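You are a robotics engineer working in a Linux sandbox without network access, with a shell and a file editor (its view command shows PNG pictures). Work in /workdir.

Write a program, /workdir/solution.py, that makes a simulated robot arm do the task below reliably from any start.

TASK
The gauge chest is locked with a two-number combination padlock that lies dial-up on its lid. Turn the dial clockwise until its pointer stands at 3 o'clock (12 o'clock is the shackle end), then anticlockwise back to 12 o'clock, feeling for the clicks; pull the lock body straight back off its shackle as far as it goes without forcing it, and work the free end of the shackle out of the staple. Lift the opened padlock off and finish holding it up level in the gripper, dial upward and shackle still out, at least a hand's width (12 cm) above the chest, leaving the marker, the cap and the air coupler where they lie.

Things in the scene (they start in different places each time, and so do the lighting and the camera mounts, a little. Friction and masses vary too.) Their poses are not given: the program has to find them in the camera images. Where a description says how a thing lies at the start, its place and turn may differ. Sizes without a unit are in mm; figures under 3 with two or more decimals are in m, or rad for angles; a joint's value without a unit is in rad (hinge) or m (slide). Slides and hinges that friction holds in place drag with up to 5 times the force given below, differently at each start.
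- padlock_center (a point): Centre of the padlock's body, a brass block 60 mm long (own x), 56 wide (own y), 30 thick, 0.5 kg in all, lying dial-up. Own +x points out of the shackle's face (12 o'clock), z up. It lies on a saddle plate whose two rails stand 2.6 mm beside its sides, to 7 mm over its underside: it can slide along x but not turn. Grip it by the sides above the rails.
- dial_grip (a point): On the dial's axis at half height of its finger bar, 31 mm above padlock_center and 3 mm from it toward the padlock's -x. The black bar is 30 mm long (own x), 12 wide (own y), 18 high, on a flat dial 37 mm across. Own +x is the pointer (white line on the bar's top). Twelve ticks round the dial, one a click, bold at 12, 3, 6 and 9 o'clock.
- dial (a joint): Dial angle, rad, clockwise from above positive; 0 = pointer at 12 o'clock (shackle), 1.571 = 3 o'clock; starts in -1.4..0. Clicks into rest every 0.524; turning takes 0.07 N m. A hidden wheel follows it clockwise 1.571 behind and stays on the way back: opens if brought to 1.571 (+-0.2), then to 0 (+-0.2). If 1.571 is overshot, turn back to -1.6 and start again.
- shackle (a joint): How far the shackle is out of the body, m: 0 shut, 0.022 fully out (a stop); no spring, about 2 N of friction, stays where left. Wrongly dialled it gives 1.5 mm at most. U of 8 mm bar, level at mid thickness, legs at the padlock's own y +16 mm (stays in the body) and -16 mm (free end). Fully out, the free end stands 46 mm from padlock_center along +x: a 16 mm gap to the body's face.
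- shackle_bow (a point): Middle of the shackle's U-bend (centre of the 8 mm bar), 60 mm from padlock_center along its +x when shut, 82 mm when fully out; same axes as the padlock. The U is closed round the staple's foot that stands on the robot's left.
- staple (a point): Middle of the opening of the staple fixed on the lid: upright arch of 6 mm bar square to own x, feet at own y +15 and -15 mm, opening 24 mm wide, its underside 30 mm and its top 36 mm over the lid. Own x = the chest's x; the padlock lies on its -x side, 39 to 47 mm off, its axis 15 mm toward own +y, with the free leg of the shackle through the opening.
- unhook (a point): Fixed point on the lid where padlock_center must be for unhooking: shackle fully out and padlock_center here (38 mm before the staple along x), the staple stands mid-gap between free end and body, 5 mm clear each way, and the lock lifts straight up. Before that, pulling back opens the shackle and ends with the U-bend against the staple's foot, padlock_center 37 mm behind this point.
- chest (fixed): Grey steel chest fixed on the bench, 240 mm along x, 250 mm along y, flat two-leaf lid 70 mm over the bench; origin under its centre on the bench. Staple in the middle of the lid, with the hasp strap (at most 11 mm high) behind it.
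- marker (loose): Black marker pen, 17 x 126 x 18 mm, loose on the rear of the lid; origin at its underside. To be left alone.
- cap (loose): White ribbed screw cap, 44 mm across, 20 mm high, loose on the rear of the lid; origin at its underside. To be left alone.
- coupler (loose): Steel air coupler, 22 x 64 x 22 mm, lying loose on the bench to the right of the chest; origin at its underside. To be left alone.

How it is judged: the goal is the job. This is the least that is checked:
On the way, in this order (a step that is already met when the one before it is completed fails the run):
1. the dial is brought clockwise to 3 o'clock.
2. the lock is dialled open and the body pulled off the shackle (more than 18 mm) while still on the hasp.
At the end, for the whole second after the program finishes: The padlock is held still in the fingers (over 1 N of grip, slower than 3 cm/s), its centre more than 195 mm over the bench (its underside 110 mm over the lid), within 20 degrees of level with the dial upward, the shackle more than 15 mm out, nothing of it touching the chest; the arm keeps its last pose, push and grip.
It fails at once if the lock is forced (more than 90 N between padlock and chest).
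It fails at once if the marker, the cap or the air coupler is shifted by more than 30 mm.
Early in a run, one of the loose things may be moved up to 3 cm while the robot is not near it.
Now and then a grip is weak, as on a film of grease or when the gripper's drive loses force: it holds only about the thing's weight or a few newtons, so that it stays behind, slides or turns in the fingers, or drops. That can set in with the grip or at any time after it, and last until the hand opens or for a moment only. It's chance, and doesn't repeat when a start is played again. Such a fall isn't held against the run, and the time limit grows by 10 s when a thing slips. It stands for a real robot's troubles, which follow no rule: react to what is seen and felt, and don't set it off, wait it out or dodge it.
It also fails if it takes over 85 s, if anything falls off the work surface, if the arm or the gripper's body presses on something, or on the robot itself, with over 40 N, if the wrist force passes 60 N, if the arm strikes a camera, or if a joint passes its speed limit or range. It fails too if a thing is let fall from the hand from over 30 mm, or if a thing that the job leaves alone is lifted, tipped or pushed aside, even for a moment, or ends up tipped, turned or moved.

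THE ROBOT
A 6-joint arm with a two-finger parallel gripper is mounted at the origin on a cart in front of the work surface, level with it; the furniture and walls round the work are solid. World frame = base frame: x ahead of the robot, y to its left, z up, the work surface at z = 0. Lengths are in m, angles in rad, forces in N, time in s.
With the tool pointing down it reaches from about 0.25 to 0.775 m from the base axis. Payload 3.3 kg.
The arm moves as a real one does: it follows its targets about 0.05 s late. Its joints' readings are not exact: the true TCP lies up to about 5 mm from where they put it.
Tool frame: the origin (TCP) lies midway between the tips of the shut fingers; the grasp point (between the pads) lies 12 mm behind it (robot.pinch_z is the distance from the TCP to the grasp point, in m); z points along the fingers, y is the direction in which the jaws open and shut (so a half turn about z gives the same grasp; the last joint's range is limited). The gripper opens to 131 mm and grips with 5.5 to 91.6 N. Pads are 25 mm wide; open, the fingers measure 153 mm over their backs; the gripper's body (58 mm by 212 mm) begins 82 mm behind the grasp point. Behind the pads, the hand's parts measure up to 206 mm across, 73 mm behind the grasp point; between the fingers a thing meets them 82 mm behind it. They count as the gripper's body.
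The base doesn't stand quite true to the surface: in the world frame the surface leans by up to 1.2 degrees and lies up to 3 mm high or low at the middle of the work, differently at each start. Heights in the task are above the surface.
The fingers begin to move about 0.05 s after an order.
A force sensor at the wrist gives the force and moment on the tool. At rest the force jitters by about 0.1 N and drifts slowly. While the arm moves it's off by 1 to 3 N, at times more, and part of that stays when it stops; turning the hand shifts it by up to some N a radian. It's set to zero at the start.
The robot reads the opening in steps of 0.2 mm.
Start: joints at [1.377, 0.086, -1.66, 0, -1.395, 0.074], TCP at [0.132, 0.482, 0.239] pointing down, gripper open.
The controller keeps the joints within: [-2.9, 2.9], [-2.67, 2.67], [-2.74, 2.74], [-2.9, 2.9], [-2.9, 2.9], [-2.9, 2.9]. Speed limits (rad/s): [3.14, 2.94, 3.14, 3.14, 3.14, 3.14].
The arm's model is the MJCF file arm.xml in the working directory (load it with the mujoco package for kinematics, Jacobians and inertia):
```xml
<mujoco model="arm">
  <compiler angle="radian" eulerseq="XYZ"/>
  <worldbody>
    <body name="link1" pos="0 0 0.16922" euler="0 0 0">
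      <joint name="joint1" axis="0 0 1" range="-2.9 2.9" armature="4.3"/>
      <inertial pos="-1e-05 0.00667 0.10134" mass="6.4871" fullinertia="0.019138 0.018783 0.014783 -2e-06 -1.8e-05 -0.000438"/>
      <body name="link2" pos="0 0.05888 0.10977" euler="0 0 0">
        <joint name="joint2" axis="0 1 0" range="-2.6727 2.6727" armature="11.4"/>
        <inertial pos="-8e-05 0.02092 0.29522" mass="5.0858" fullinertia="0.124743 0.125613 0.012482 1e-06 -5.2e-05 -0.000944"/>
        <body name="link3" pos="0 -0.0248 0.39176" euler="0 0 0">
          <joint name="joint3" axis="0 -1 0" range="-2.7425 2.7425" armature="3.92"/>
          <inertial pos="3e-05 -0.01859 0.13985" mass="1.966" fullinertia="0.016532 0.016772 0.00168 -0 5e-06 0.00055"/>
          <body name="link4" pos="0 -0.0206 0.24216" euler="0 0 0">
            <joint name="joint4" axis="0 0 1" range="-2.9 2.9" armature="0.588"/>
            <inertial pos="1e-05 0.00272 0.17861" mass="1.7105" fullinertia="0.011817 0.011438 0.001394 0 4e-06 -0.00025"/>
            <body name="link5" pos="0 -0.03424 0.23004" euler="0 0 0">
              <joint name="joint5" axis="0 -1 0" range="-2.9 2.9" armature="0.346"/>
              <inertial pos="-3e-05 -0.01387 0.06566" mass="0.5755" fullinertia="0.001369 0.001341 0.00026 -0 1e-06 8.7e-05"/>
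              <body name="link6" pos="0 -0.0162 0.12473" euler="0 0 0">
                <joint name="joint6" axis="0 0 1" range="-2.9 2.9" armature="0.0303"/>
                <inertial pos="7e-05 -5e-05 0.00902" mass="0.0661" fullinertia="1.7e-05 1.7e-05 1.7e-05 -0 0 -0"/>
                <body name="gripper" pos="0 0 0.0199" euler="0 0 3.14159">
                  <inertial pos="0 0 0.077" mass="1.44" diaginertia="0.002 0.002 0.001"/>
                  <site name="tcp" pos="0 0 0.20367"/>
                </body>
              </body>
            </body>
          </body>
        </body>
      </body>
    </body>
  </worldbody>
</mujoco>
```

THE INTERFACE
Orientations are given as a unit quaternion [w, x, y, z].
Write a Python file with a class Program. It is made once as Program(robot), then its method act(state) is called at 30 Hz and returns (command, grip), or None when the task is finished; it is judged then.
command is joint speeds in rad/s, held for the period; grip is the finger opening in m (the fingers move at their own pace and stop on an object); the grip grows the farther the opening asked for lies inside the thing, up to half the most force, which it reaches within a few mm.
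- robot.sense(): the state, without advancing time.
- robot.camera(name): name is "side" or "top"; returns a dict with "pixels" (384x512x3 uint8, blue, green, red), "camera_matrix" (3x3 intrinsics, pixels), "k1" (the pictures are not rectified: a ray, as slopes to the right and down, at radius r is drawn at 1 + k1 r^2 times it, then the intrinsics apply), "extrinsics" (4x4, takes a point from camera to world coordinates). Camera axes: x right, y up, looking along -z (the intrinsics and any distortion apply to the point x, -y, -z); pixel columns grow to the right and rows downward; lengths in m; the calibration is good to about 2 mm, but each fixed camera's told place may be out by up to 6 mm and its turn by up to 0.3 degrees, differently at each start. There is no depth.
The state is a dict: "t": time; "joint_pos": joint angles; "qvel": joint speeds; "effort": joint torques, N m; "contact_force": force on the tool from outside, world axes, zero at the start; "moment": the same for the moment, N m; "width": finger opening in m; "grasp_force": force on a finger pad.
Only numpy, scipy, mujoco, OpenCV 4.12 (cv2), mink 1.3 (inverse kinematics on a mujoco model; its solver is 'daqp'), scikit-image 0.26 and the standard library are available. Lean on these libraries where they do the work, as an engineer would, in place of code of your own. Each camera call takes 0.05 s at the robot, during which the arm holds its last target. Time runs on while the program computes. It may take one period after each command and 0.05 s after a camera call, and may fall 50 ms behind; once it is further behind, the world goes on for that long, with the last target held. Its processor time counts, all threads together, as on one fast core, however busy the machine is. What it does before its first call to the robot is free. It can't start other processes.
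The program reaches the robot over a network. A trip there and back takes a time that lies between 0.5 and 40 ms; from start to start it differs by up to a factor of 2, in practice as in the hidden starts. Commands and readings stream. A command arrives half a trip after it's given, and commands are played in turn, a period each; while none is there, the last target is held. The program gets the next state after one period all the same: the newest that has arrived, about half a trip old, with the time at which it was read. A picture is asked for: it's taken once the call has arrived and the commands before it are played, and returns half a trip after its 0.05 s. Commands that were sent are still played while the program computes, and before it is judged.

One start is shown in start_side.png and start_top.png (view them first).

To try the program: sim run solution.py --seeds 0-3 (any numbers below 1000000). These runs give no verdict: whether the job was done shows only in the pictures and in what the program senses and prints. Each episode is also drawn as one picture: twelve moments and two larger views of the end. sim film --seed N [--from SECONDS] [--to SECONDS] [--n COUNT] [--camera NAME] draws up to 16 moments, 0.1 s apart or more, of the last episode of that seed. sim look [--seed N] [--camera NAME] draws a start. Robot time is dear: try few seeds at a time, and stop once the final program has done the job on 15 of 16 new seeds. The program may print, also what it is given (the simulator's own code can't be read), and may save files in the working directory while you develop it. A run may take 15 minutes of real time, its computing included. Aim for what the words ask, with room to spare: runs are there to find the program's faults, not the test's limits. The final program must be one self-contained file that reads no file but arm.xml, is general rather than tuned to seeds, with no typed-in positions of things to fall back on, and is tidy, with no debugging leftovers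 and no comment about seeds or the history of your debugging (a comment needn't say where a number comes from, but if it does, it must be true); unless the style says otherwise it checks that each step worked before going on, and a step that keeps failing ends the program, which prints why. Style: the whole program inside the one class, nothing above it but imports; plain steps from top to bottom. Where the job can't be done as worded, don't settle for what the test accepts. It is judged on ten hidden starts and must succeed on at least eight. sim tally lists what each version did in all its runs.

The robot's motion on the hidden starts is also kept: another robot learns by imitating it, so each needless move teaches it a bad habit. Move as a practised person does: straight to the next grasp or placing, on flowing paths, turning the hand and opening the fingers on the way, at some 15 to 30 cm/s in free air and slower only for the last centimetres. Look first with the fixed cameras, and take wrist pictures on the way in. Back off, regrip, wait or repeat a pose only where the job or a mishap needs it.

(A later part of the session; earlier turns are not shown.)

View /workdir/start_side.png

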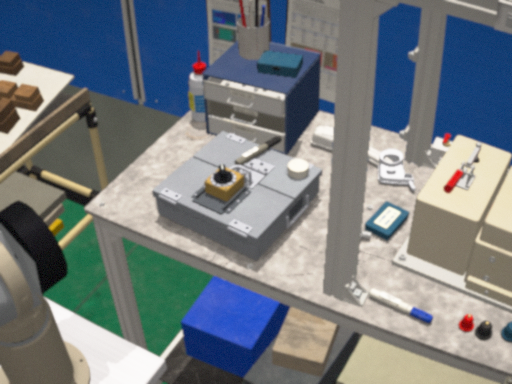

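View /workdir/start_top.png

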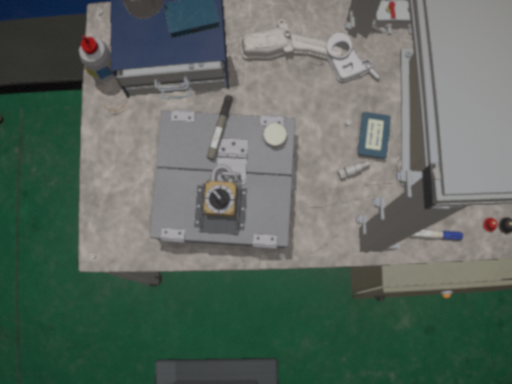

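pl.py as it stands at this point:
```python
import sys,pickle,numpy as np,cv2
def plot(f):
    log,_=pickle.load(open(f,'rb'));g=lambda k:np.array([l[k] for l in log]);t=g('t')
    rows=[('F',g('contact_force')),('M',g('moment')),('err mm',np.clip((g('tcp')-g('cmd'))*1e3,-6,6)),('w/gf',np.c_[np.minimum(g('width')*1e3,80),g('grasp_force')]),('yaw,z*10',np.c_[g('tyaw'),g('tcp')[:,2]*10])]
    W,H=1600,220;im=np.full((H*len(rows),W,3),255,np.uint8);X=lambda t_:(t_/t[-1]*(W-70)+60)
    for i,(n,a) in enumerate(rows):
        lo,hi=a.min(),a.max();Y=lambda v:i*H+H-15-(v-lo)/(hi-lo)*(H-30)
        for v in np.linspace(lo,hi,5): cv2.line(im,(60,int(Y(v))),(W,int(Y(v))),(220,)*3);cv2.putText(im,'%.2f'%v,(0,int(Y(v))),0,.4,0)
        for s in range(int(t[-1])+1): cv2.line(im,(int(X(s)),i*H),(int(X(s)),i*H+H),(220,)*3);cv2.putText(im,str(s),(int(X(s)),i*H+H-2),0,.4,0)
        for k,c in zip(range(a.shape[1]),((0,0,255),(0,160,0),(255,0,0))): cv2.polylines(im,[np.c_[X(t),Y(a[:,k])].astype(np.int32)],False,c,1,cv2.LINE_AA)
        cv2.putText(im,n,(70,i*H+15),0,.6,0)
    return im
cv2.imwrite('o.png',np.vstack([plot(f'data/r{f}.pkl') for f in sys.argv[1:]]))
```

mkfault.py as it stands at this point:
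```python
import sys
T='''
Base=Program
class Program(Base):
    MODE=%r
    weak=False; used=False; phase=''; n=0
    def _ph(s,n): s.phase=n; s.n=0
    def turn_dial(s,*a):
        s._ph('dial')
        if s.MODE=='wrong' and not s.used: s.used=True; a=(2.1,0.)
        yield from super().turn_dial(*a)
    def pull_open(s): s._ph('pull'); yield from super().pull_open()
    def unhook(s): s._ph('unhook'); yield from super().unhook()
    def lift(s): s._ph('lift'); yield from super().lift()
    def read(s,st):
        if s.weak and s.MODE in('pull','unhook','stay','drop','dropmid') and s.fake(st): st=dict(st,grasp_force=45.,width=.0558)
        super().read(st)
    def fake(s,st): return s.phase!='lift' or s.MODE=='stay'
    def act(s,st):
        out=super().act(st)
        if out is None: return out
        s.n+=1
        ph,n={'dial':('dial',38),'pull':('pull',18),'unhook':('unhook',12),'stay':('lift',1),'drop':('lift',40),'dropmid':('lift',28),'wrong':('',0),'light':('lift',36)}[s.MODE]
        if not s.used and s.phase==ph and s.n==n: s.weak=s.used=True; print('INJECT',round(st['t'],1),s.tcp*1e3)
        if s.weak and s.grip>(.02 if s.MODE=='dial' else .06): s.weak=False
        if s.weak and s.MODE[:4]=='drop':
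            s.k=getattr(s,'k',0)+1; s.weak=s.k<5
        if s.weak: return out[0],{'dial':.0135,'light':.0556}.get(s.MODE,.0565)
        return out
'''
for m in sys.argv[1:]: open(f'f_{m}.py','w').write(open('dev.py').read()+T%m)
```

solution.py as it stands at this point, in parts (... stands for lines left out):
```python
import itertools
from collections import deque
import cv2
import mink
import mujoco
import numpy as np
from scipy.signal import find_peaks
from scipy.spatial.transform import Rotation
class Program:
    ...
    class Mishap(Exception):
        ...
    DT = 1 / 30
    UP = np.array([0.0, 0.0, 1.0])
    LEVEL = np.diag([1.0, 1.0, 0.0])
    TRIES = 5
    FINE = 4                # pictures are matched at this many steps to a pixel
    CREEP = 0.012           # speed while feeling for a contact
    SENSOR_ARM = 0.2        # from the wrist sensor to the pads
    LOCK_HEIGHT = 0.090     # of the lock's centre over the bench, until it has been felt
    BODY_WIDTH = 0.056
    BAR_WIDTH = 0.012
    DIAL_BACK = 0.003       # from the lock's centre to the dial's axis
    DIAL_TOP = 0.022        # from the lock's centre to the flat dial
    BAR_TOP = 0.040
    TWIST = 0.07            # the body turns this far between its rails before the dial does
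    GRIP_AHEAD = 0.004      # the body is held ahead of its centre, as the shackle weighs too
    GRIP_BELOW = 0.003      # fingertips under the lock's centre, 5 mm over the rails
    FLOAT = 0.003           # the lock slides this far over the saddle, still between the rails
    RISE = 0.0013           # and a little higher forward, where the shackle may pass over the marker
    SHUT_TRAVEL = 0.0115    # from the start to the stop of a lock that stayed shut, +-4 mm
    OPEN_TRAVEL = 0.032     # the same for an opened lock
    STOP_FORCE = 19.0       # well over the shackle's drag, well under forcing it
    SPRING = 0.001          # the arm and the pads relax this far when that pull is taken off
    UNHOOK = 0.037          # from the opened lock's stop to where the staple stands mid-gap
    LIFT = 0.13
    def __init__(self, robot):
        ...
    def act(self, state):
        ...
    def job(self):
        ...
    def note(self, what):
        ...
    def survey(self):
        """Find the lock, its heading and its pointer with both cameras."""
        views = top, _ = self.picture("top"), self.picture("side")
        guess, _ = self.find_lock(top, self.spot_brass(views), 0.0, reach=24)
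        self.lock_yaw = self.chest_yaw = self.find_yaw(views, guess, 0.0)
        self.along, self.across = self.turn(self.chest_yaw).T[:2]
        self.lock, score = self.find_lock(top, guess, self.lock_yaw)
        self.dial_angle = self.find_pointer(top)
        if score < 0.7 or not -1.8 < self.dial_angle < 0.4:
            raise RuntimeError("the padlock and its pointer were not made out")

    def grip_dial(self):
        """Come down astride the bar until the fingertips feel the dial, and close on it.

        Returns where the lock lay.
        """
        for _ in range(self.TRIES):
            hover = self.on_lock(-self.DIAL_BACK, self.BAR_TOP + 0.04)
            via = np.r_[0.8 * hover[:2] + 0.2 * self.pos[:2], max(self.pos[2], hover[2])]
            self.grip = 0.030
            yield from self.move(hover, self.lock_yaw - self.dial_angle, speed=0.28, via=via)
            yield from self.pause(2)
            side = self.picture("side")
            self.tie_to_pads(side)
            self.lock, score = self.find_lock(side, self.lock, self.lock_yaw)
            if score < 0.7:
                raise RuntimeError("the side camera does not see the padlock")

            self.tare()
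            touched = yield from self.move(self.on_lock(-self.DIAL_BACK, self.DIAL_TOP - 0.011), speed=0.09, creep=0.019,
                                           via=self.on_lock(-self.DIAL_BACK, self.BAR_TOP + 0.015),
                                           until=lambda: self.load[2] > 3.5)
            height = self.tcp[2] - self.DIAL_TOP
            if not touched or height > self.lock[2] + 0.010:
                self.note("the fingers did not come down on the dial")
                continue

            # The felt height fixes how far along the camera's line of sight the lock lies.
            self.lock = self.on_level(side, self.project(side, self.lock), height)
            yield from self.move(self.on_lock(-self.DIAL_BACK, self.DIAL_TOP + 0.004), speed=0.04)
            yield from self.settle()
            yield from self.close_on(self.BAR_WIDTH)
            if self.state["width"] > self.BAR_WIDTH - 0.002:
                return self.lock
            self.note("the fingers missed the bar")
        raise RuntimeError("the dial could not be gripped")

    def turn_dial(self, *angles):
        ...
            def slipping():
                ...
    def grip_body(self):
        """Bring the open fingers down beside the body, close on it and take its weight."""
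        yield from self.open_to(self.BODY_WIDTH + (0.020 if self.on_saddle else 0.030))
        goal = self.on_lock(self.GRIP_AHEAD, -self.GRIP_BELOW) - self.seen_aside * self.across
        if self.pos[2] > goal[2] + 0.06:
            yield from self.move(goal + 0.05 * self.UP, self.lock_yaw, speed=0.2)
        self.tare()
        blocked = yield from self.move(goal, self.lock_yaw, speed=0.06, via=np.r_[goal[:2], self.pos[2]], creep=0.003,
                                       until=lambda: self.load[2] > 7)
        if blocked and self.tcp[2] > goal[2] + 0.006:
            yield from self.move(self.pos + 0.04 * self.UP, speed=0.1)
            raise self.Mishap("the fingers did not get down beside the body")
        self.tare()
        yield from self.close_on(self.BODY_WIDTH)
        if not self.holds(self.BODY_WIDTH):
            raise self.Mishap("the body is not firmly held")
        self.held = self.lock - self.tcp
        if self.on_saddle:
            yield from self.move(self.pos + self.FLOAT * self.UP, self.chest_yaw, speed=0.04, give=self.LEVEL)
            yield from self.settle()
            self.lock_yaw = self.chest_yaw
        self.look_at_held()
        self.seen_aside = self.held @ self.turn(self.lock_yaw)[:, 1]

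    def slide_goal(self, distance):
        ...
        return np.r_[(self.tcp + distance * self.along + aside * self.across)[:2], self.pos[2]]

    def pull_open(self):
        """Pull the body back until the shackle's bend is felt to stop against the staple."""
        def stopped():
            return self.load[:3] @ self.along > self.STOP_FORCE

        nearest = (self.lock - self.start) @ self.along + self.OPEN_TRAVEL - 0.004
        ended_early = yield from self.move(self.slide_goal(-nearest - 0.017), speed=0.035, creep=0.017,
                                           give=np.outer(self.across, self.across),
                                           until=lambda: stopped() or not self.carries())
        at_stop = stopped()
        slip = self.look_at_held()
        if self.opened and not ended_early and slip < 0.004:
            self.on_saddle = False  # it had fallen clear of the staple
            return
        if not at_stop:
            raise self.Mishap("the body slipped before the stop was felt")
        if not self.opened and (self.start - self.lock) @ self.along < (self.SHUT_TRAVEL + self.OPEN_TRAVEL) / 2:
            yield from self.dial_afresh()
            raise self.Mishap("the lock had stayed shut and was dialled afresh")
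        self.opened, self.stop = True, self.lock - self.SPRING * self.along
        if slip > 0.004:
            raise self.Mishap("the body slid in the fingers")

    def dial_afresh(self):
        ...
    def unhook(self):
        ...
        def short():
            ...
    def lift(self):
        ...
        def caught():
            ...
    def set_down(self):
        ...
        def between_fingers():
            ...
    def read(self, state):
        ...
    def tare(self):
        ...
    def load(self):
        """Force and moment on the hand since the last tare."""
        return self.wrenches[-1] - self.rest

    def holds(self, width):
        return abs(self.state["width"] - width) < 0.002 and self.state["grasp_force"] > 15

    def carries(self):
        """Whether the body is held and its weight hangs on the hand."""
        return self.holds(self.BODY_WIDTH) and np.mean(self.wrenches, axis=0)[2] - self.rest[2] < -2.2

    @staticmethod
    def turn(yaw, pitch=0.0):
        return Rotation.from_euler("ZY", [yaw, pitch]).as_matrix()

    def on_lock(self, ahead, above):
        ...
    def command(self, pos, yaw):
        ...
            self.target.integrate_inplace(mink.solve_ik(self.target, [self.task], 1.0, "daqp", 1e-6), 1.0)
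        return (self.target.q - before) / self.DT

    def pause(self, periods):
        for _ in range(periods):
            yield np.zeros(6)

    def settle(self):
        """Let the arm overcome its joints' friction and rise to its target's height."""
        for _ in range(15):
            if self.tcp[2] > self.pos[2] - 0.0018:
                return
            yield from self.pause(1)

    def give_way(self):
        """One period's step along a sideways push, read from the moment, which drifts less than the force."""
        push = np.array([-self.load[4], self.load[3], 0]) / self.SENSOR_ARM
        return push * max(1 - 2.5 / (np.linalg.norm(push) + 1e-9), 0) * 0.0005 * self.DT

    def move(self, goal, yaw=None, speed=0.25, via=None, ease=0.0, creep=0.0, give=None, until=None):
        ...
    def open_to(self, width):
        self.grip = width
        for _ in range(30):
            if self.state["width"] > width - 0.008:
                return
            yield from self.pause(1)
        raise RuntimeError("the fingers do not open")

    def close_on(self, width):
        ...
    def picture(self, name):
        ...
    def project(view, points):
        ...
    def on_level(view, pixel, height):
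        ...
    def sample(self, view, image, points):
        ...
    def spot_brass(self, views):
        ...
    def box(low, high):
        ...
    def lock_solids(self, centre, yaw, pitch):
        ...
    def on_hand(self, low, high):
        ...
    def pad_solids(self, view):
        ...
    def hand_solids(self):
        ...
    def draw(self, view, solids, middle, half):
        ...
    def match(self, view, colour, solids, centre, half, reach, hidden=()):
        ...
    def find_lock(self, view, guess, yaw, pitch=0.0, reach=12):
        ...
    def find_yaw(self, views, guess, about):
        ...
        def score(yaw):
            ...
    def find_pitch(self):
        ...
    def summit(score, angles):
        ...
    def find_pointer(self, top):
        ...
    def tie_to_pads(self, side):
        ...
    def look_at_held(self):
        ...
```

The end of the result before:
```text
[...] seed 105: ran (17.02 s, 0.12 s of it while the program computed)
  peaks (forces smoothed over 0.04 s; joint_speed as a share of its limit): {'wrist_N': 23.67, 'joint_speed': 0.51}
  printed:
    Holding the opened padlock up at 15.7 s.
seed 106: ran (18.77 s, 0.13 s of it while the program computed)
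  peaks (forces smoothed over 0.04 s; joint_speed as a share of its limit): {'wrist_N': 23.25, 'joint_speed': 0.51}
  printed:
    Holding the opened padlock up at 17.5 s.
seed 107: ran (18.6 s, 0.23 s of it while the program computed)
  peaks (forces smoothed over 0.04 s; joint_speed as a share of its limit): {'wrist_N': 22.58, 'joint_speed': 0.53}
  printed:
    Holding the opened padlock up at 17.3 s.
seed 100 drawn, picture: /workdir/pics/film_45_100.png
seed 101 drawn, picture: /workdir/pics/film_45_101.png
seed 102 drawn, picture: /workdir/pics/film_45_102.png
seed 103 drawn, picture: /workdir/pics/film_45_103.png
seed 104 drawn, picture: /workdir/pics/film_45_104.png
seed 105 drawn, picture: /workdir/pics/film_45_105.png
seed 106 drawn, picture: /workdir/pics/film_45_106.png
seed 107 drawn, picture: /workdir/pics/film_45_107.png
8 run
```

```bash
cd /workdir; sim run dev.py --seeds 100 | tee o1.txt; sim run dev.py --seeds 104 | tee o2.txt; python pl.py $(grep -ho 'data/r[0-9]*' o1.txt o2.txt | tr -dc '0-9\n')
```

View /workdir/o.png

```text
seed 100: ran (20.58 s, 0.44 s of it while the program computed)
  peaks (forces smoothed over 0.04 s; joint_speed as a share of its limit): {'wrist_N': 10.96, 'joint_speed': 0.54}
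  printed:
    survey [514.2  -6.8  90. ] 0.095 -0.025
    pads 0.964 [-2.1  4.6]
    clicks [10 19 29] [64. 32. 36.]
    clicks [ 3 20 30] [ 5. 34. 36.]
    dialled [519.9   1.5  89.1] [-0.   0.1  0. ]
     look 11.6 0.986 slip 1.4 held [-5.3 -1.   2.6] from start [-2.4 -0.9  1.3] F [-0.2 -0.2 -1. ]
     look 11.7 0.985 slip 1.2 held [-6.4 -1.3  2.6] from start [-3.1 -1.2  1.9] F [-0.3  0.4 -1.2]
    At 11.7 s the body slipped before the stop was felt.
     refound 0.985 [-0.8 -0.1 -0. ] 0.0 True
     look 13.3 0.983 slip 0.6 held [-5.  -0.3  1.2] from start [-1.   0.5 -0. ] F [-1.8 -1.1 10.7]
     look 13.4 0.984 slip 0.1 held [-5.  -0.2  1.2] from start [-1.   0.6 -0. ] F [-1.9 -1.1 10.7]
    At 13.4 s the body slipped before the stop was felt.
     refound 0.982 [-0.8  0.5  0. ] 0.0 True
     look 15.5 0.983 slip 0.3 held [-4.7 -0.2  2.1] from start [-1.1  0.6  0. ] F [-1.5 -1.5  5.7]
     look 15.5 0.982 slip 0.0 held [-4.7 -0.2  2.1] from start [-1.1  0.6  0. ] F [-1.5 -1.5  5.7]
    At 15.5 s the body slipped before the stop was felt.
     refound 0.983 [-0.8  0.6  0. ] 0.0 True
     look 17.1 0.984 slip 0.3 held [-5.4 -0.   1.2] from start [-1.   0.8  0. ] F [ 1.9 -1.1 -1.3]
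     look 17.2 0.984 slip 0.4 held [-5.2 -0.4  1.2] from start [-1.1  0.5  0. ] F [ 2.4  0.  -1.6]
    At 17.2 s the body slipped before the stop was felt.
     refound 0.984 [-1.4  0.7  0. ] 0.0 True
     look 18.8 0.985 slip 0.3 held [-5.  -0.3  1.5] from start [-1.6  0.5  0. ] F [-1.9  2.7  9.4]
     look 18.9 0.985 slip 0.1 held [-5.1 -0.2  1.5] from start [-1.7  0.6  0. ] F [-1.8  2.7  9.3]
    At 18.9 s the body slipped before the stop was felt.
     refound 0.985 [-1.3  0.6  0. ] 0.0 True
    Giving up at 19.1 s: the padlock could not be taken off.
    /workdir/data/r84382.pkl
seed 100 drawn, picture: /workdir/pics/film_46_100.png
1 run
seed 104: ran (17.95 s, 0.12 s of it while the program computed)
  peaks (forces smoothed over 0.04 s; joint_speed as a share of its limit): {'wrist_N': 24.67, 'joint_speed': 0.53}
  printed:
    survey [500.9 -72.8  90. ] -0.113 -0.41
    pads 0.964 [-3.   4.4]
    clicks [ 7 17 27 37] [61. 52. 55. 61.]
    clicks [ 6 20 30 40] [ 7. 42. 47.  4.]
    dialled [511.9 -75.1  90.1] [ 0.  -0.6  0. ]
     look 12.1 0.989 slip 1.5 held [-5.9  0.1  2.6] from start [-3.1 -0.5  1.2] F [-0.4  0.  -5. ]
     look 13.9 0.99 slip 0.2 held [-6.1 -0.1  2.6] from start [-32.9  -0.7   4.8] F [ 20.3   1.1 -14.3]
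     look 14.9 0.991 slip 0.6 held [-5.5  0.2  2.6] from start [4.3 1.  4. ] F [-0.3 -0.  -4.9]
     look 16.6 0.987 slip 1.7 held [-3.9  0.8  2.6] from start [  6.2   0.9 135.8] F [-0.3 -0.1 -4.9]
     pitch -0.043
    Holding the opened padlock up at 16.6 s.
    /workdir/data/r88523.pkl
seed 104 drawn, picture: /workdir/pics/film_47_104.png
1 run
```

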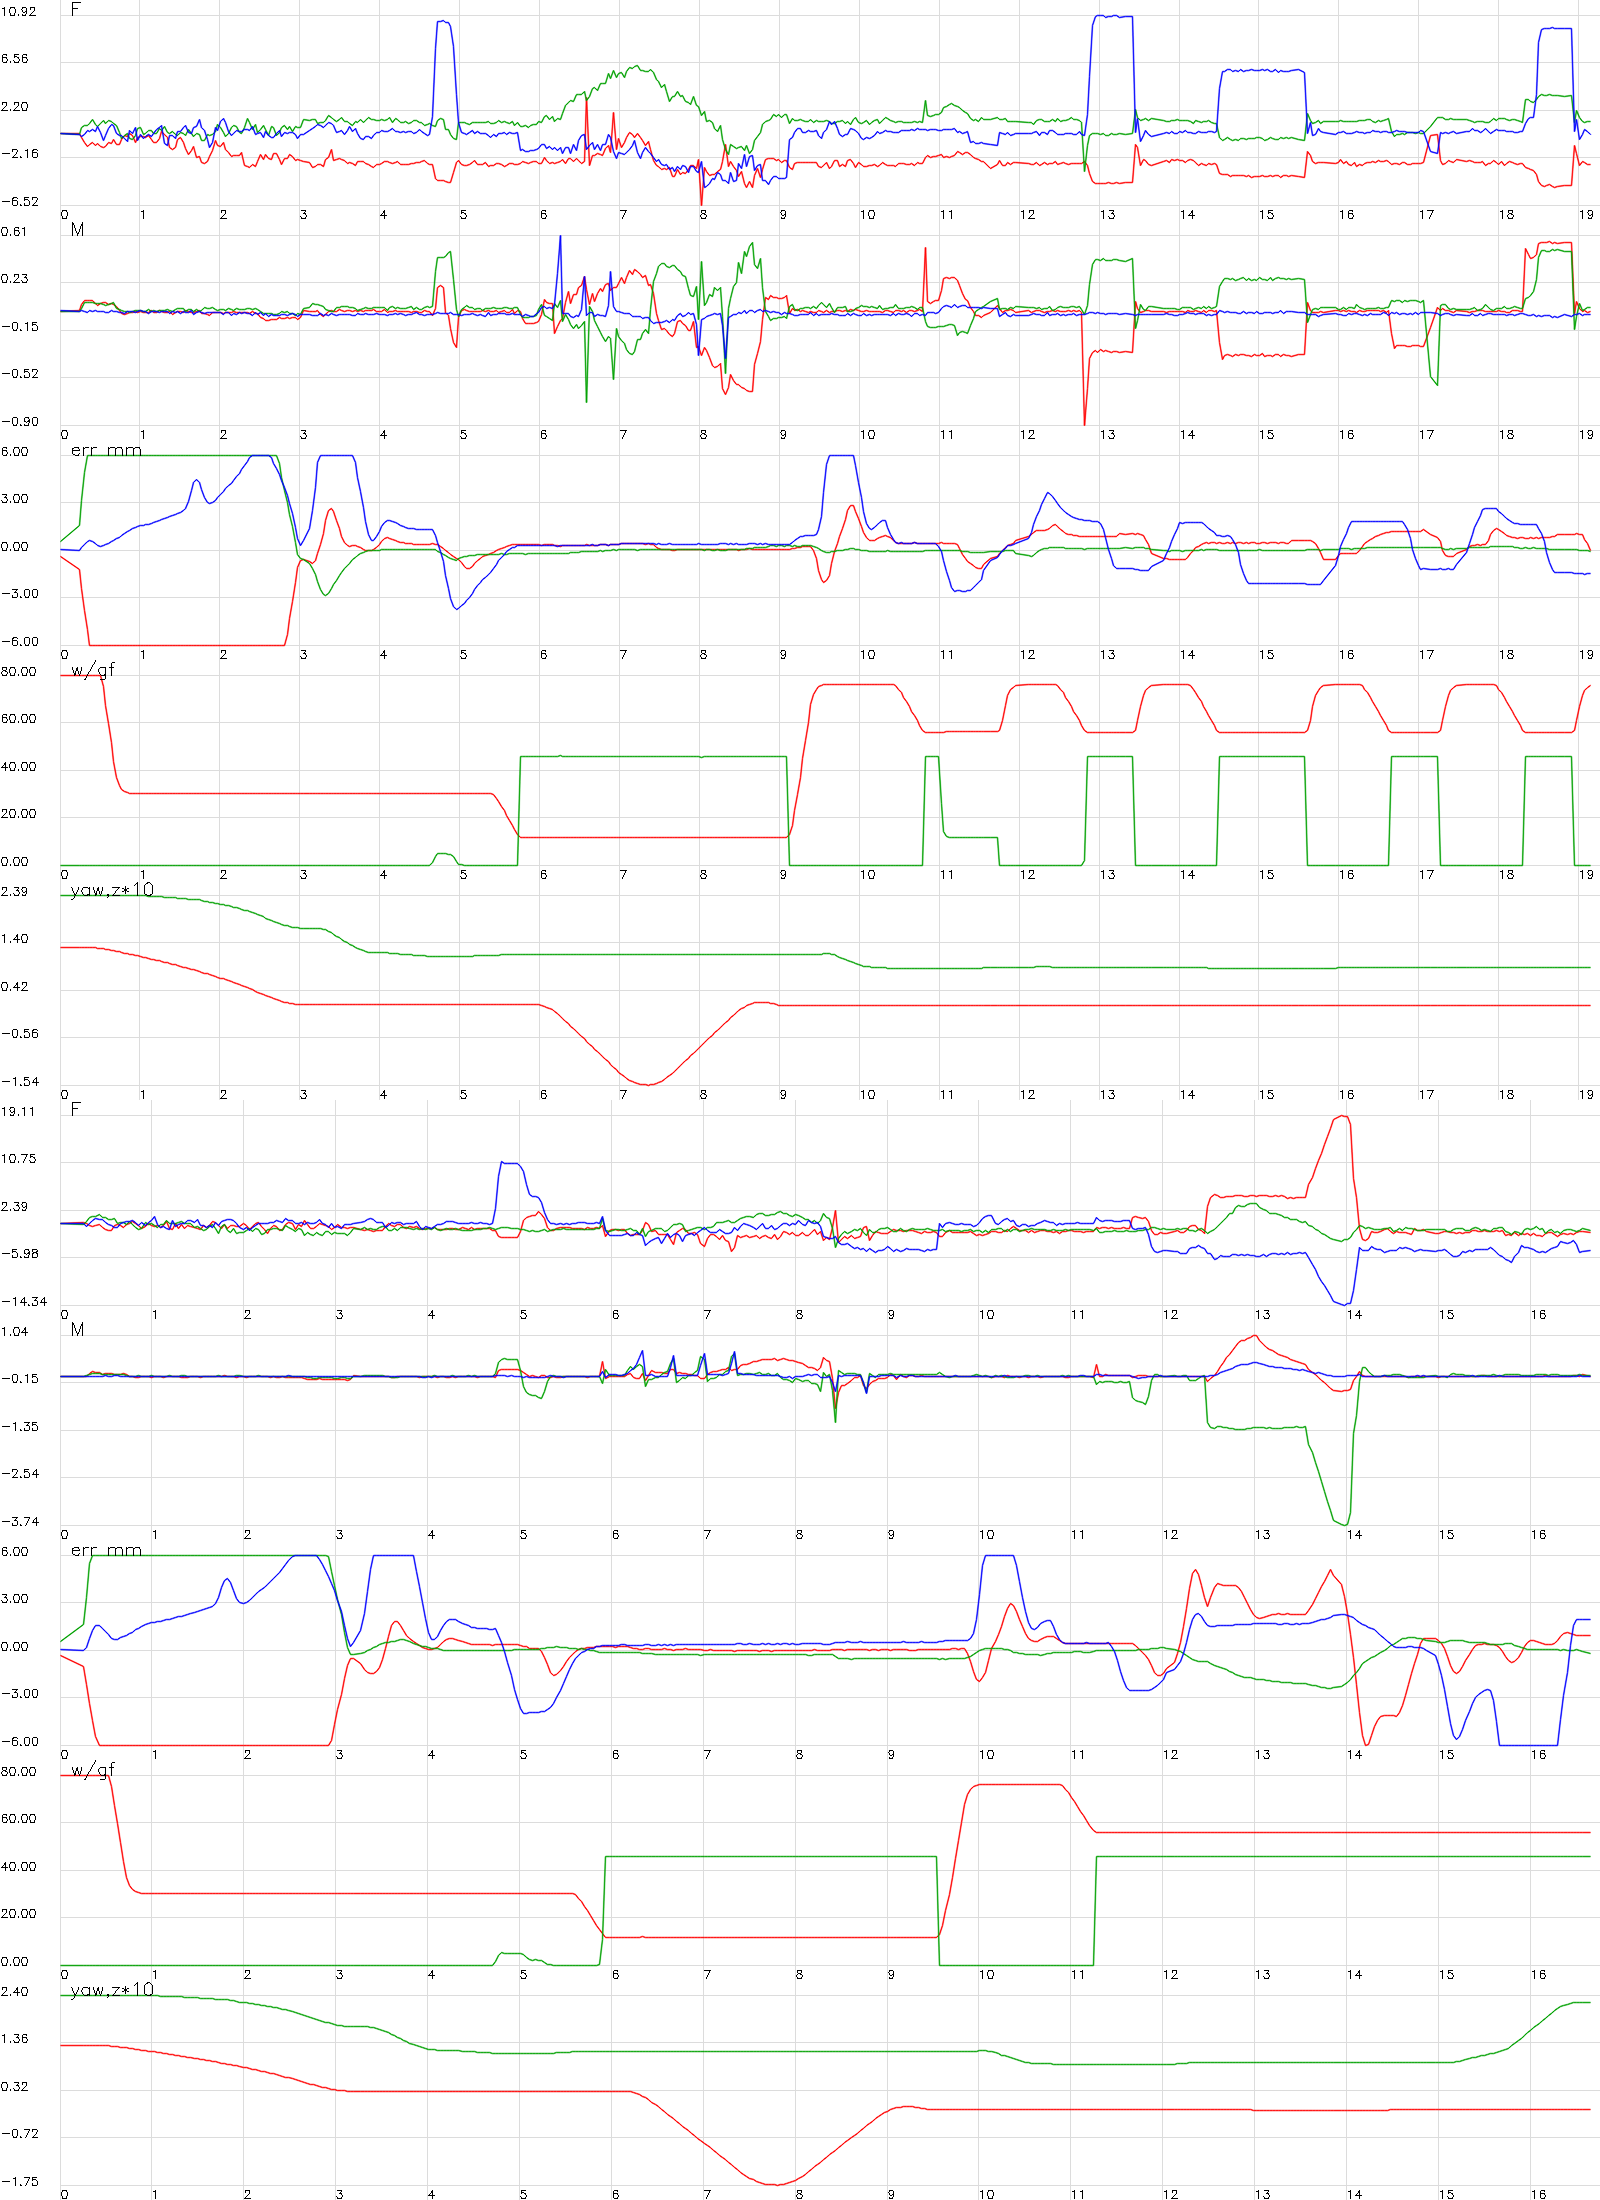

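```bash
cd /workdir; python - <<'E'
s=open('solution.py').read()
def rep(a,b):
    global s
    assert s.count(a)==1,a
    s=s.replace(a,b)
i=s.index("    def settle(self):");j=s.index("    def give_way")
s=s[:i]+'''    def rise(self, goal, yaw=None):
        """Go up a few millimetres. The target leads until the joints' friction has let go."""
        yield from self.move(goal + 0.007 * self.UP, yaw, speed=0.02, until=lambda: self.tcp[2] > goal[2] - 0.002)
        yield from self.move(goal, yaw, speed=0.08)

'''+s[j:]
rep('''            yield from self.move(self.on_lock(-self.DIAL_BACK, self.DIAL_TOP + 0.004), speed=0.04)
            yield from self.settle()
''','''            yield from self.rise(self.on_lock(-self.DIAL_BACK, self.DIAL_TOP + 0.003))
''')
rep('''            yield from self.move(self.pos + self.FLOAT * self.UP, self.chest_yaw, speed=0.04, give=self.LEVEL)
            yield from self.settle()
            self.lock_yaw = self.chest_yaw
''','''            self.lock_yaw = self.chest_yaw
            yield from self.rise(np.r_[self.pos[:2], self.tcp[2] + self.FLOAT], self.chest_yaw)
            if not (yield from self.wait_for(self.carries, 10)):
                raise self.Mishap("the lock's weight did not come onto the hand")
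''')
rep('''        self.grip = width
        for _ in range(30):
            if self.state["width"] > width - 0.008:
                return
            yield from self.pause(1)
        raise RuntimeError("the fingers do not open")
''','''        self.grip = width
        if not (yield from self.wait_for(lambda: self.state["width"] > width - 0.008, 30)):
            raise RuntimeError("the fingers do not open")
''')
rep('''    def rise(self''','''    def wait_for(self, condition, periods):
        for _ in range(periods):
            if condition():
                return True
            yield from self.pause(1)
        return False

    def rise(self''')
rep("TRIES = 5","TRIES = 6")
open('solution.py','w').write(s)
s=open('mkfault.py').read()
s=s.replace("'wrong':('',0)","'wrong':('',0),'early':('pull',1)").replace("s.MODE in('pull',","s.MODE in('early','pull',")
open('mkfault.py','w').write(s)
E
python mkfault.py early; sim run f_early.py --seeds 100-102 | tee o1.txt;  python pl.py $(grep -ho 'data/r[0-9]*' o1.txt | tr -dc '0-9\n' | head -2)
```

View /workdir/o.png

```text
seed 100: ran (25.83 s, 0.46 s of it while the program computed)
  peaks (forces smoothed over 0.04 s; joint_speed as a share of its limit): {'wrist_N': 25.63, 'joint_speed': 0.53}
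  printed:
    survey [514.2  -6.8  90. ] 0.095 -0.025
    pads 0.963 [-2.1  4.7]
    clicks [10 20 30] [50. 52. 57.]
    clicks [10 20 30] [37. 41. 43.]
    dialled [520.    1.5  89.2] [0.7 0.2 0. ]
     look 11.7 0.98 slip 1.0 held [-5.2 -0.8  2.6] from start [-2.5 -0.5  3.1] F [-0.2 -0.1 -5.5]
    INJECT 11.7 [522.7   2.1  89.6]
     look 12.6 0.984 slip 6.0 held [ 0.2 -3.4  2.6] from start [-18.5  -2.9   4.2] F [ 0.7 -1.3 -0.2]
    At 12.6 s the body slipped before the stop was felt.
     refound 0.985 [-14.1   0.1   0. ] 0.0 True
     look 14.7 0.983 slip 0.4 held [-4.5 -0.4  2.8] from start [-14.    0.6   2.5] F [-0.1 -0.  -5.5]
     look 15.5 0.983 slip 0.9 held [-3.6 -0.6  2.8] from start [-28.7   0.5   3.7] F [ 4.1 -1.5 -2.1]
    At 15.5 s the body slipped before the stop was felt.
     refound 0.985 [-28.9   0.8   0. ] 0.0 True
     look 17.5 0.979 slip 0.7 held [-3.9 -0.6  2.5] from start [-29.8   0.2   3.7] F [ 0.4  0.1 -5.5]
     look 19.0 0.982 slip 4.7 held [ 0.6 -2.1  2.5] from start [-39.2  -1.    3.7] F [ 6.6 -1.2 -5.9]
    At 19.0 s the body slipped before the stop was felt.
     refound 0.983 [-36.    0.8   0. ] 0.0 True
     look 21.1 0.98 slip 0.4 held [-4.4 -0.3  2.7] from start [-35.7   1.3   2.3] F [-0.4  0.2 -5.9]
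     look 21.7 0.982 slip 0.5 held [-4.5 -0.7  2.7] from start [-37.1   0.8   5.7] F [ 21.3  -1.5 -15.1]
     look 22.8 0.981 slip 0.7 held [-4.1 -0.2  2.7] from start [0.  0.7 4.4] F [-0.2  0.  -5.3]
     look 24.4 0.983 slip 2.1 held [-2.1  0.5  2.7] from start [  2.3   1.4 136.1] F [-0.4  0.1 -5.7]
     pitch -0.052
    Holding the opened padlock up at 24.5 s.
    /workdir/data/r84382.pkl
seed 101: ran (20.67 s, 0.23 s of it while the program computed)
  peaks (forces smoothed over 0.04 s; joint_speed as a share of its limit): {'wrist_N': 23.2, 'joint_speed': 0.54}
  printed:
    survey [533.  -98.3  90. ] 0.376 -0.58
    pads 0.946 [-0.5  1.3]
    clicks [10 20 30 40] [48. 40. 47. 48.]
    clicks [20 30] [34. 42.]
    dialled [535.  -99.6  87.8] [1.7 0.9 0. ]
     look 12.4 0.988 slip 0.8 held [-5.1 -0.2  2.6] from start [-0.5  0.9  2.6] F [-0.3 -3.3 -6. ]
    INJECT 12.4 [538.9 -97.   87.8]
     look 12.8 0.989 slip 5.2 held [-10.3  -0.8   2.6] from start [-6.6  0.3  5. ] F [-0.   0.5  0.2]
    At 12.8 s the body slipped before the stop was felt.
     refound 0.985 [-0.4  1.3  0. ] 0.0 True
     look 14.7 0.989 slip 0.4 held [-4.6  0.2  2.7] from start [-0.7  1.6  1.8] F [-0.3  0.1 -5.7]
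     look 16.6 0.984 slip 0.4 held [-4.9  0.   2.7] from start [-32.    0.9   5.7] F [ 20.7   1.4 -12.3]
     look 17.6 0.985 slip 0.6 held [-4.4  0.1  2.7] from start [5.2 0.1 4.5] F [-0.1  0.3 -5.3]
     look 19.3 0.984 slip 0.6 held [-3.9 -0.2  2.7] from start [  5.9  -0.4 136.2] F [-0.2  0.3 -5.5]
     pitch -0.011
    Holding the opened padlock up at 19.4 s.
    /workdir/data/r53727.pkl
seed 102: ran (20.07 s, 0.15 s of it while the program computed)
  peaks (forces smoothed over 0.04 s; joint_speed as a share of its limit): {'wrist_N': 23.69, 'joint_speed': 0.53}
  printed:
    survey [525.5 -50.8  90. ] 0.303 0.013
    pads 0.957 [1.3 5. ]
    clicks [ 8 18 28] [37. 37. 41.]
    clicks [ 9 20 30] [23. 34. 43.]
    dialled [522.3 -56.   89.1] [1.2 1.2 0. ]
     look 11.8 0.979 slip 0.6 held [-4.1 -0.5  2.6] from start [-0.4  1.   3.1] F [-0.5  0.1 -4.7]
    INJECT 11.8 [525.4 -53.5  89.6]
     look 12.1 0.982 slip 7.3 held [-11.1  -2.3   2.6] from start [-6.  -1.3  5. ] F [-0.3  0.1  0.1]
    At 12.1 s the body slipped before the stop was felt.
     refound 0.978 [0.  0.7 0. ] 0.0 True
     look 14.0 0.98 slip 0.1 held [-4.2 -0.5  2.8] from start [-0.5  0.9  2.3] F [ 0.1  0.1 -4.9]
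     look 16.0 0.977 slip 0.4 held [-4.5 -0.6  2.8] from start [-34.9  -0.2   4.7] F [ 20.6   2.1 -14. ]
     look 17.1 0.978 slip 0.8 held [-3.8 -0.4  2.8] from start [2.5 0.2 4.5] F [ 0.1  0.1 -4.9]
     look 18.7 0.942 slip 1.2 held [-2.6 -0.5  2.8] from start [  3.9  -0.  136.2] F [ 0.   0.3 -5. ]
     pitch -0.029
    Holding the opened padlock up at 18.8 s.
    /workdir/data/r5625.pkl
seed 100 drawn, picture: /workdir/pics/film_50_100.png
seed 101 drawn, picture: /workdir/pics/film_50_101.png
seed 102 drawn, picture: /workdir/pics/film_50_102.png
3 run
```

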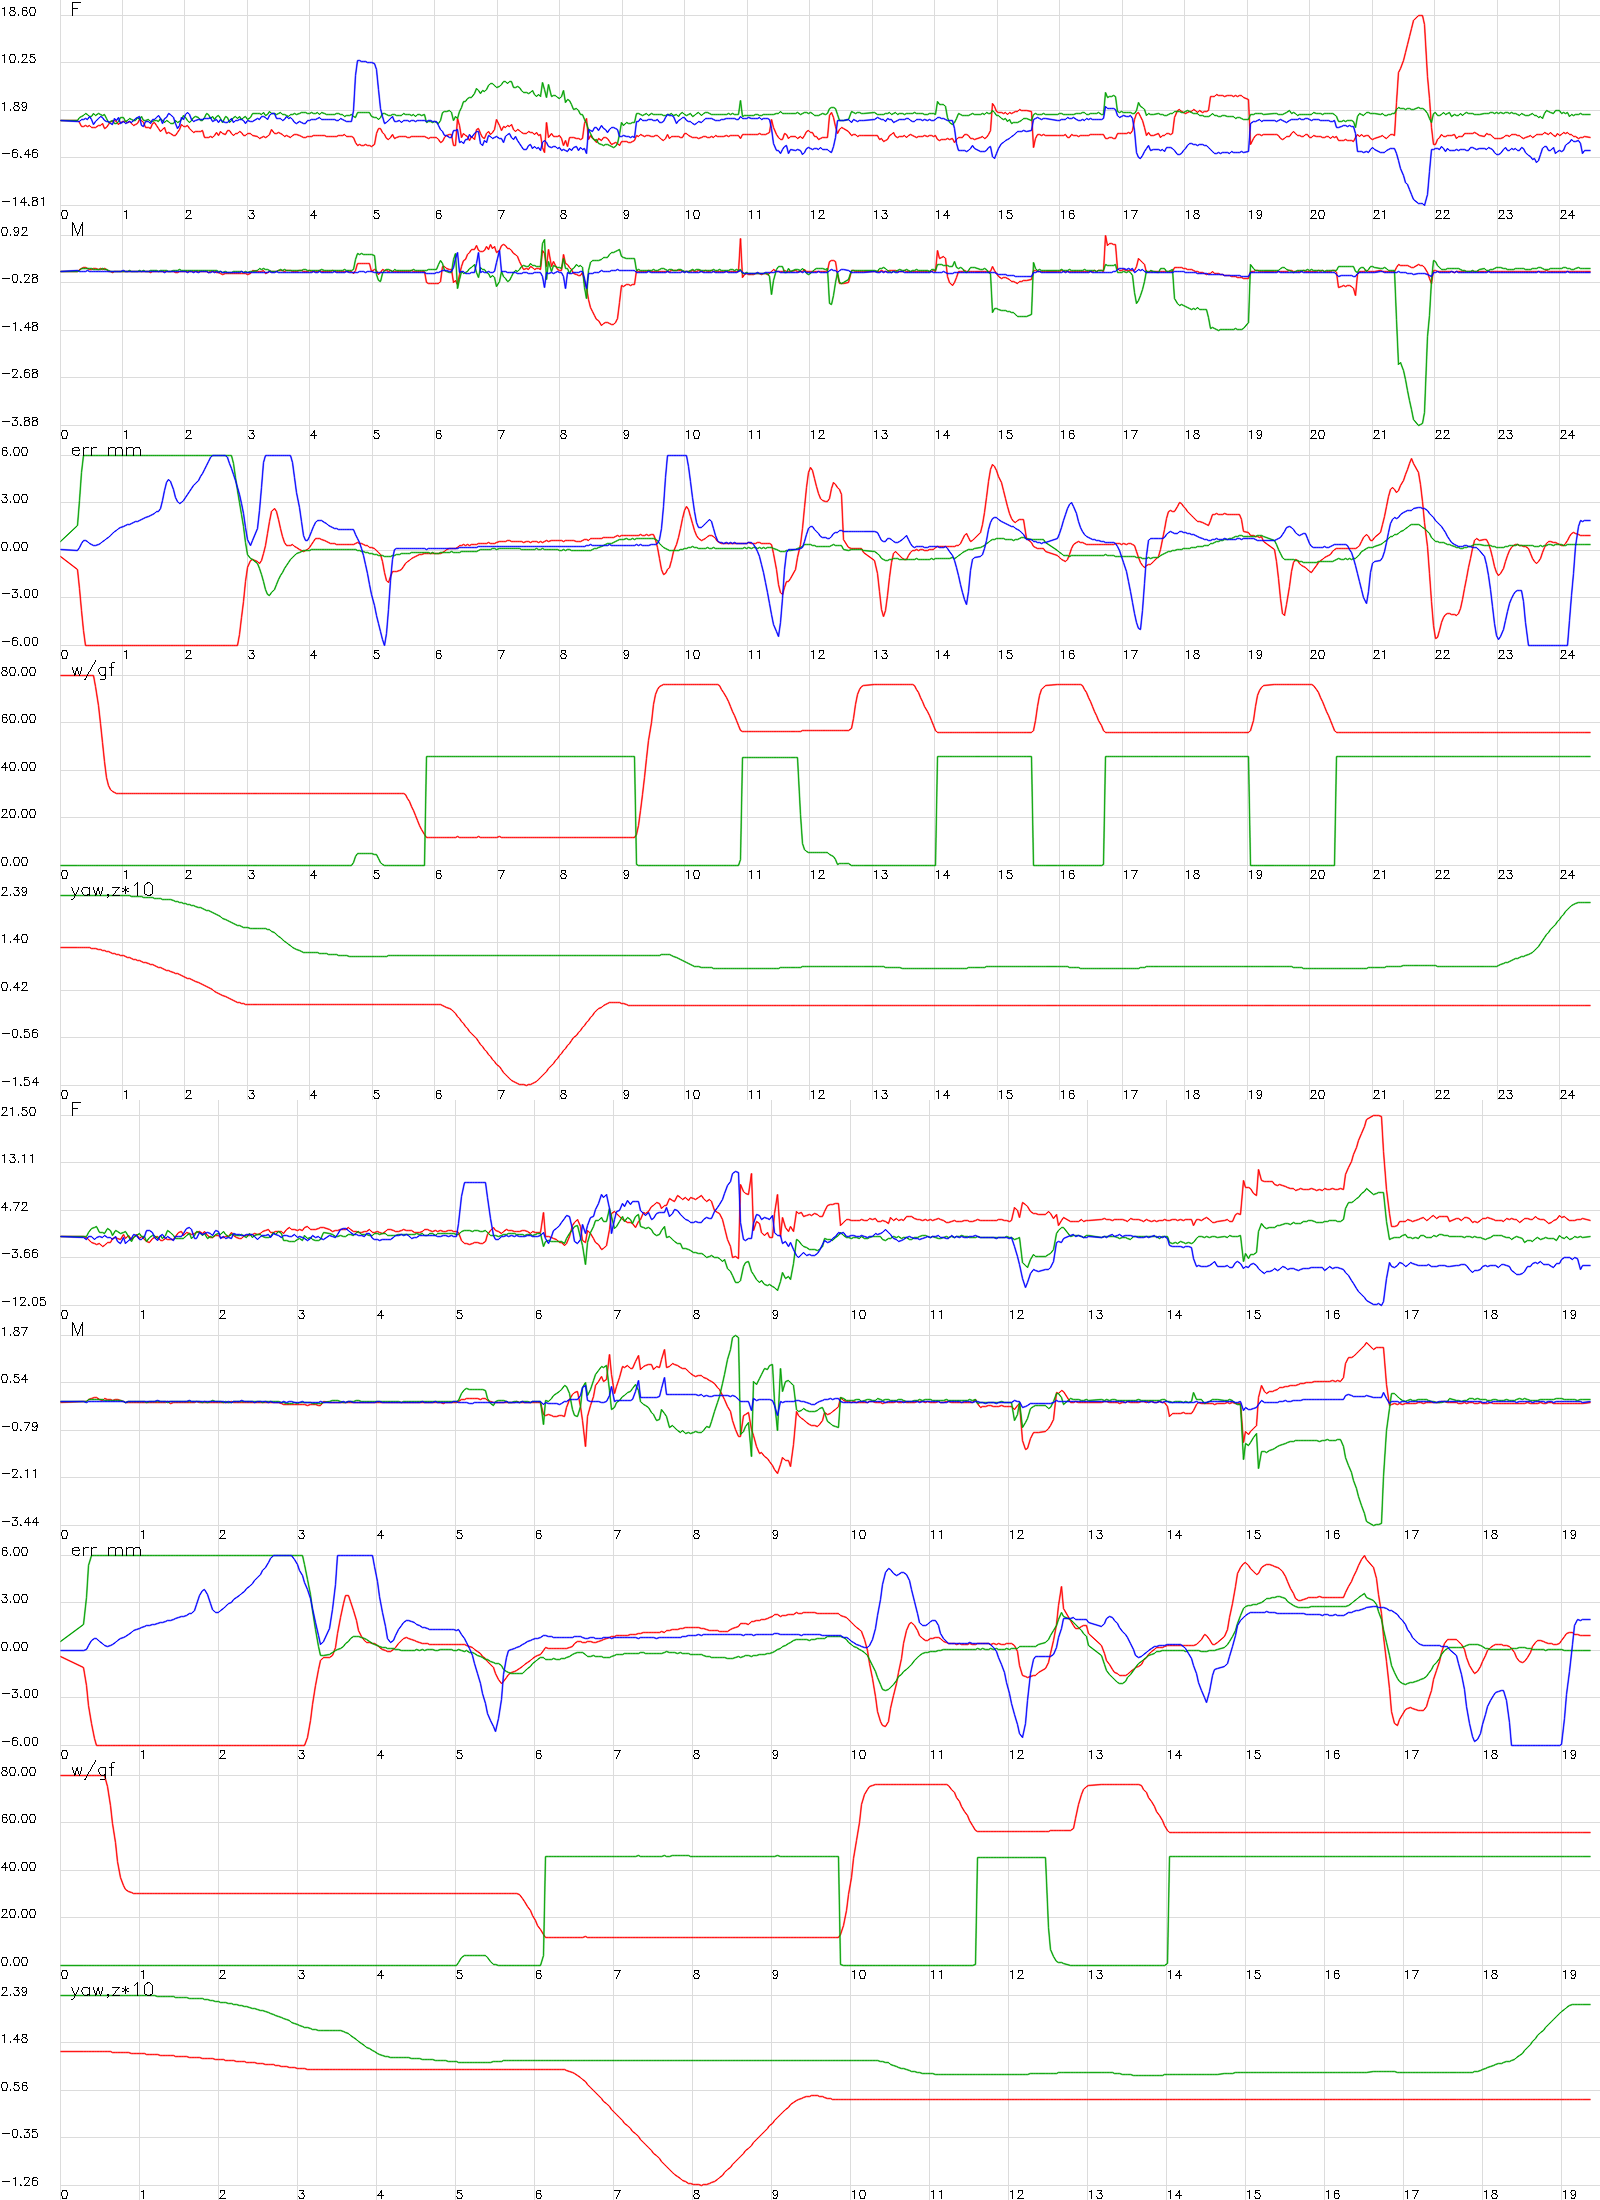

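```bash
cd /workdir; python - <<'E'
s=open('solution.py').read()
def rep(a,b):
    global s
    assert s.count(a)==1,a
    s=s.replace(a,b)
i=s.index("        nearest = (self.lock");j=s.index("        if self.opened and not ended_early")
s=s[:i]+'''        goal = self.slide_goal((self.start - self.lock) @ self.along - self.OPEN_TRAVEL - 0.013)
        # Rubbing on the staple can take the weight off the hand as a slip does: the camera tells which it was.
        for in_hand in lambda: self.carries(1.0), lambda: self.holds(self.BODY_WIDTH):
            ended_early = yield from self.move(goal, speed=0.035, creep=0.017, give=np.outer(self.across, self.across),
                                               until=lambda: stopped() or not in_hand())
            at_stop = stopped()
            slip = self.look_at_held()
            if at_stop or not ended_early or slip > 0.0025:
                break
'''+s[j:]
rep('''    def carries(self):
        """Whether the body is held and its weight hangs on the hand."""
        return self.holds(self.BODY_WIDTH) and np.mean(self.wrenches, axis=0)[2] - self.rest[2] < -2.2
''','''    def carries(self, least=2.2):
        """Whether the body is held and at least this much of its weight hangs on the hand."""
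        return self.holds(self.BODY_WIDTH) and self.rest[2] - np.mean(self.wrenches, axis=0)[2] > least
''')
open('solution.py','w').write(s)
E
sed -n '/def pull_open/,/def dial_afresh/p' solution.py; sim run solution.py --seeds 200-207
```

```text
    def pull_open(self):
        """Pull the body back until the shackle's bend is felt to stop against the staple."""
        def stopped():
            return self.load[:3] @ self.along > self.STOP_FORCE

        goal = self.slide_goal((self.start - self.lock) @ self.along - self.OPEN_TRAVEL - 0.013)
        # Rubbing on the staple can take the weight off the hand as a slip does: the camera tells which it was.
        for in_hand in lambda: self.carries(1.0), lambda: self.holds(self.BODY_WIDTH):
            ended_early = yield from self.move(goal, speed=0.035, creep=0.017, give=np.outer(self.across, self.across),
                                               until=lambda: stopped() or not in_hand())
            at_stop = stopped()
            slip = self.look_at_held()
            if at_stop or not ended_early or slip > 0.0025:
                break
        if self.opened and not ended_early and slip < 0.004:
            self.on_saddle = False  # it had fallen clear of the staple
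            return
        if not at_stop:
            raise self.Mishap("the body slipped before the stop was felt")
        if not self.opened and (self.start - self.lock) @ self.along < (self.SHUT_TRAVEL + self.OPEN_TRAVEL) / 2:
            yield from self.dial_afresh()
            raise self.Mishap("the lock had stayed shut and was dialled afresh")
        self.opened, self.stop = True, self.lock - self.SPRING * self.along
        if slip > 0.004:
            raise self.Mishap("the body slid in the fingers")

    def dial_afresh(self):
seed 200: ran (18.96 s, 0.17 s of it while the program computed)
  peaks (forces smoothed over 0.04 s; joint_speed as a share of its limit): {'wrist_N': 25.72, 'joint_speed': 0.52}
  printed:
    Holding the opened padlock up at 17.6 s.
seed 201: ran (18.59 s, 0.16 s of it while the program computed)
  peaks (forces smoothed over 0.04 s; joint_speed as a share of its limit): {'wrist_N': 23.33, 'joint_speed': 0.51}
  printed:
    Holding the opened padlock up at 17.3 s.
seed 202: ran (24.1 s, 0.31 s of it while the program computed)
  peaks (forces smoothed over 0.04 s; joint_speed as a share of its limit): {'wrist_N': 23.96, 'joint_speed': 0.51}
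  printed:
    At 12.6 s the lock's weight did not come onto the hand.
    At 16.0 s the body slipped before the stop was felt.
    Holding the opened padlock up at 22.8 s.
seed 203: ran (18.08 s, 0.07 s of it while the program computed)
  peaks (forces smoothed over 0.04 s; joint_speed as a share of its limit): {'wrist_N': 23.57, 'joint_speed': 0.51}
  printed:
    Holding the opened padlock up at 16.8 s.
seed 204: ran (17.22 s, 0.08 s of it while the program computed)
  peaks (forces smoothed over 0.04 s; joint_speed as a share of its limit): {'wrist_N': 24.18, 'joint_speed': 0.52}
  printed:
    Holding the opened padlock up at 15.9 s.
seed 205: ran (18.56 s, 0.19 s of it while the program computed)
  peaks (forces smoothed over 0.04 s; joint_speed as a share of its limit): {'wrist_N': 24.71, 'joint_speed': 0.53}
  printed:
    Holding the opened padlock up at 17.3 s.
seed 206: ran (18.19 s, 0.15 s of it while the program computed)
  peaks (forces smoothed over 0.04 s; joint_speed as a share of its limit): {'wrist_N': 22.94, 'joint_speed': 0.51}
  printed:
    Holding the opened padlock up at 16.9 s.
seed 207: ran (21.33 s, 0.22 s of it while the program computed)
  peaks (forces smoothed over 0.04 s; joint_speed as a share of its limit): {'wrist_N': 25.38, 'joint_speed': 0.52}
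  printed:
    At 14.4 s the body slipped before the stop was felt.
    Holding the opened padlock up at 20.0 s.
seed 200 drawn, picture: /workdir/pics/film_58_200.png
seed 201 drawn, picture: /workdir/pics/film_58_201.png
seed 202 drawn, picture: /workdir/pics/film_58_202.png
seed 203 drawn, picture: /workdir/pics/film_58_203.png
seed 204 drawn, picture: /workdir/pics/film_58_204.png
seed 205 drawn, picture: /workdir/pics/film_58_205.png
seed 206 drawn, picture: /workdir/pics/film_58_206.png
seed 207 drawn, picture: /workdir/pics/film_58_207.png
8 run
```

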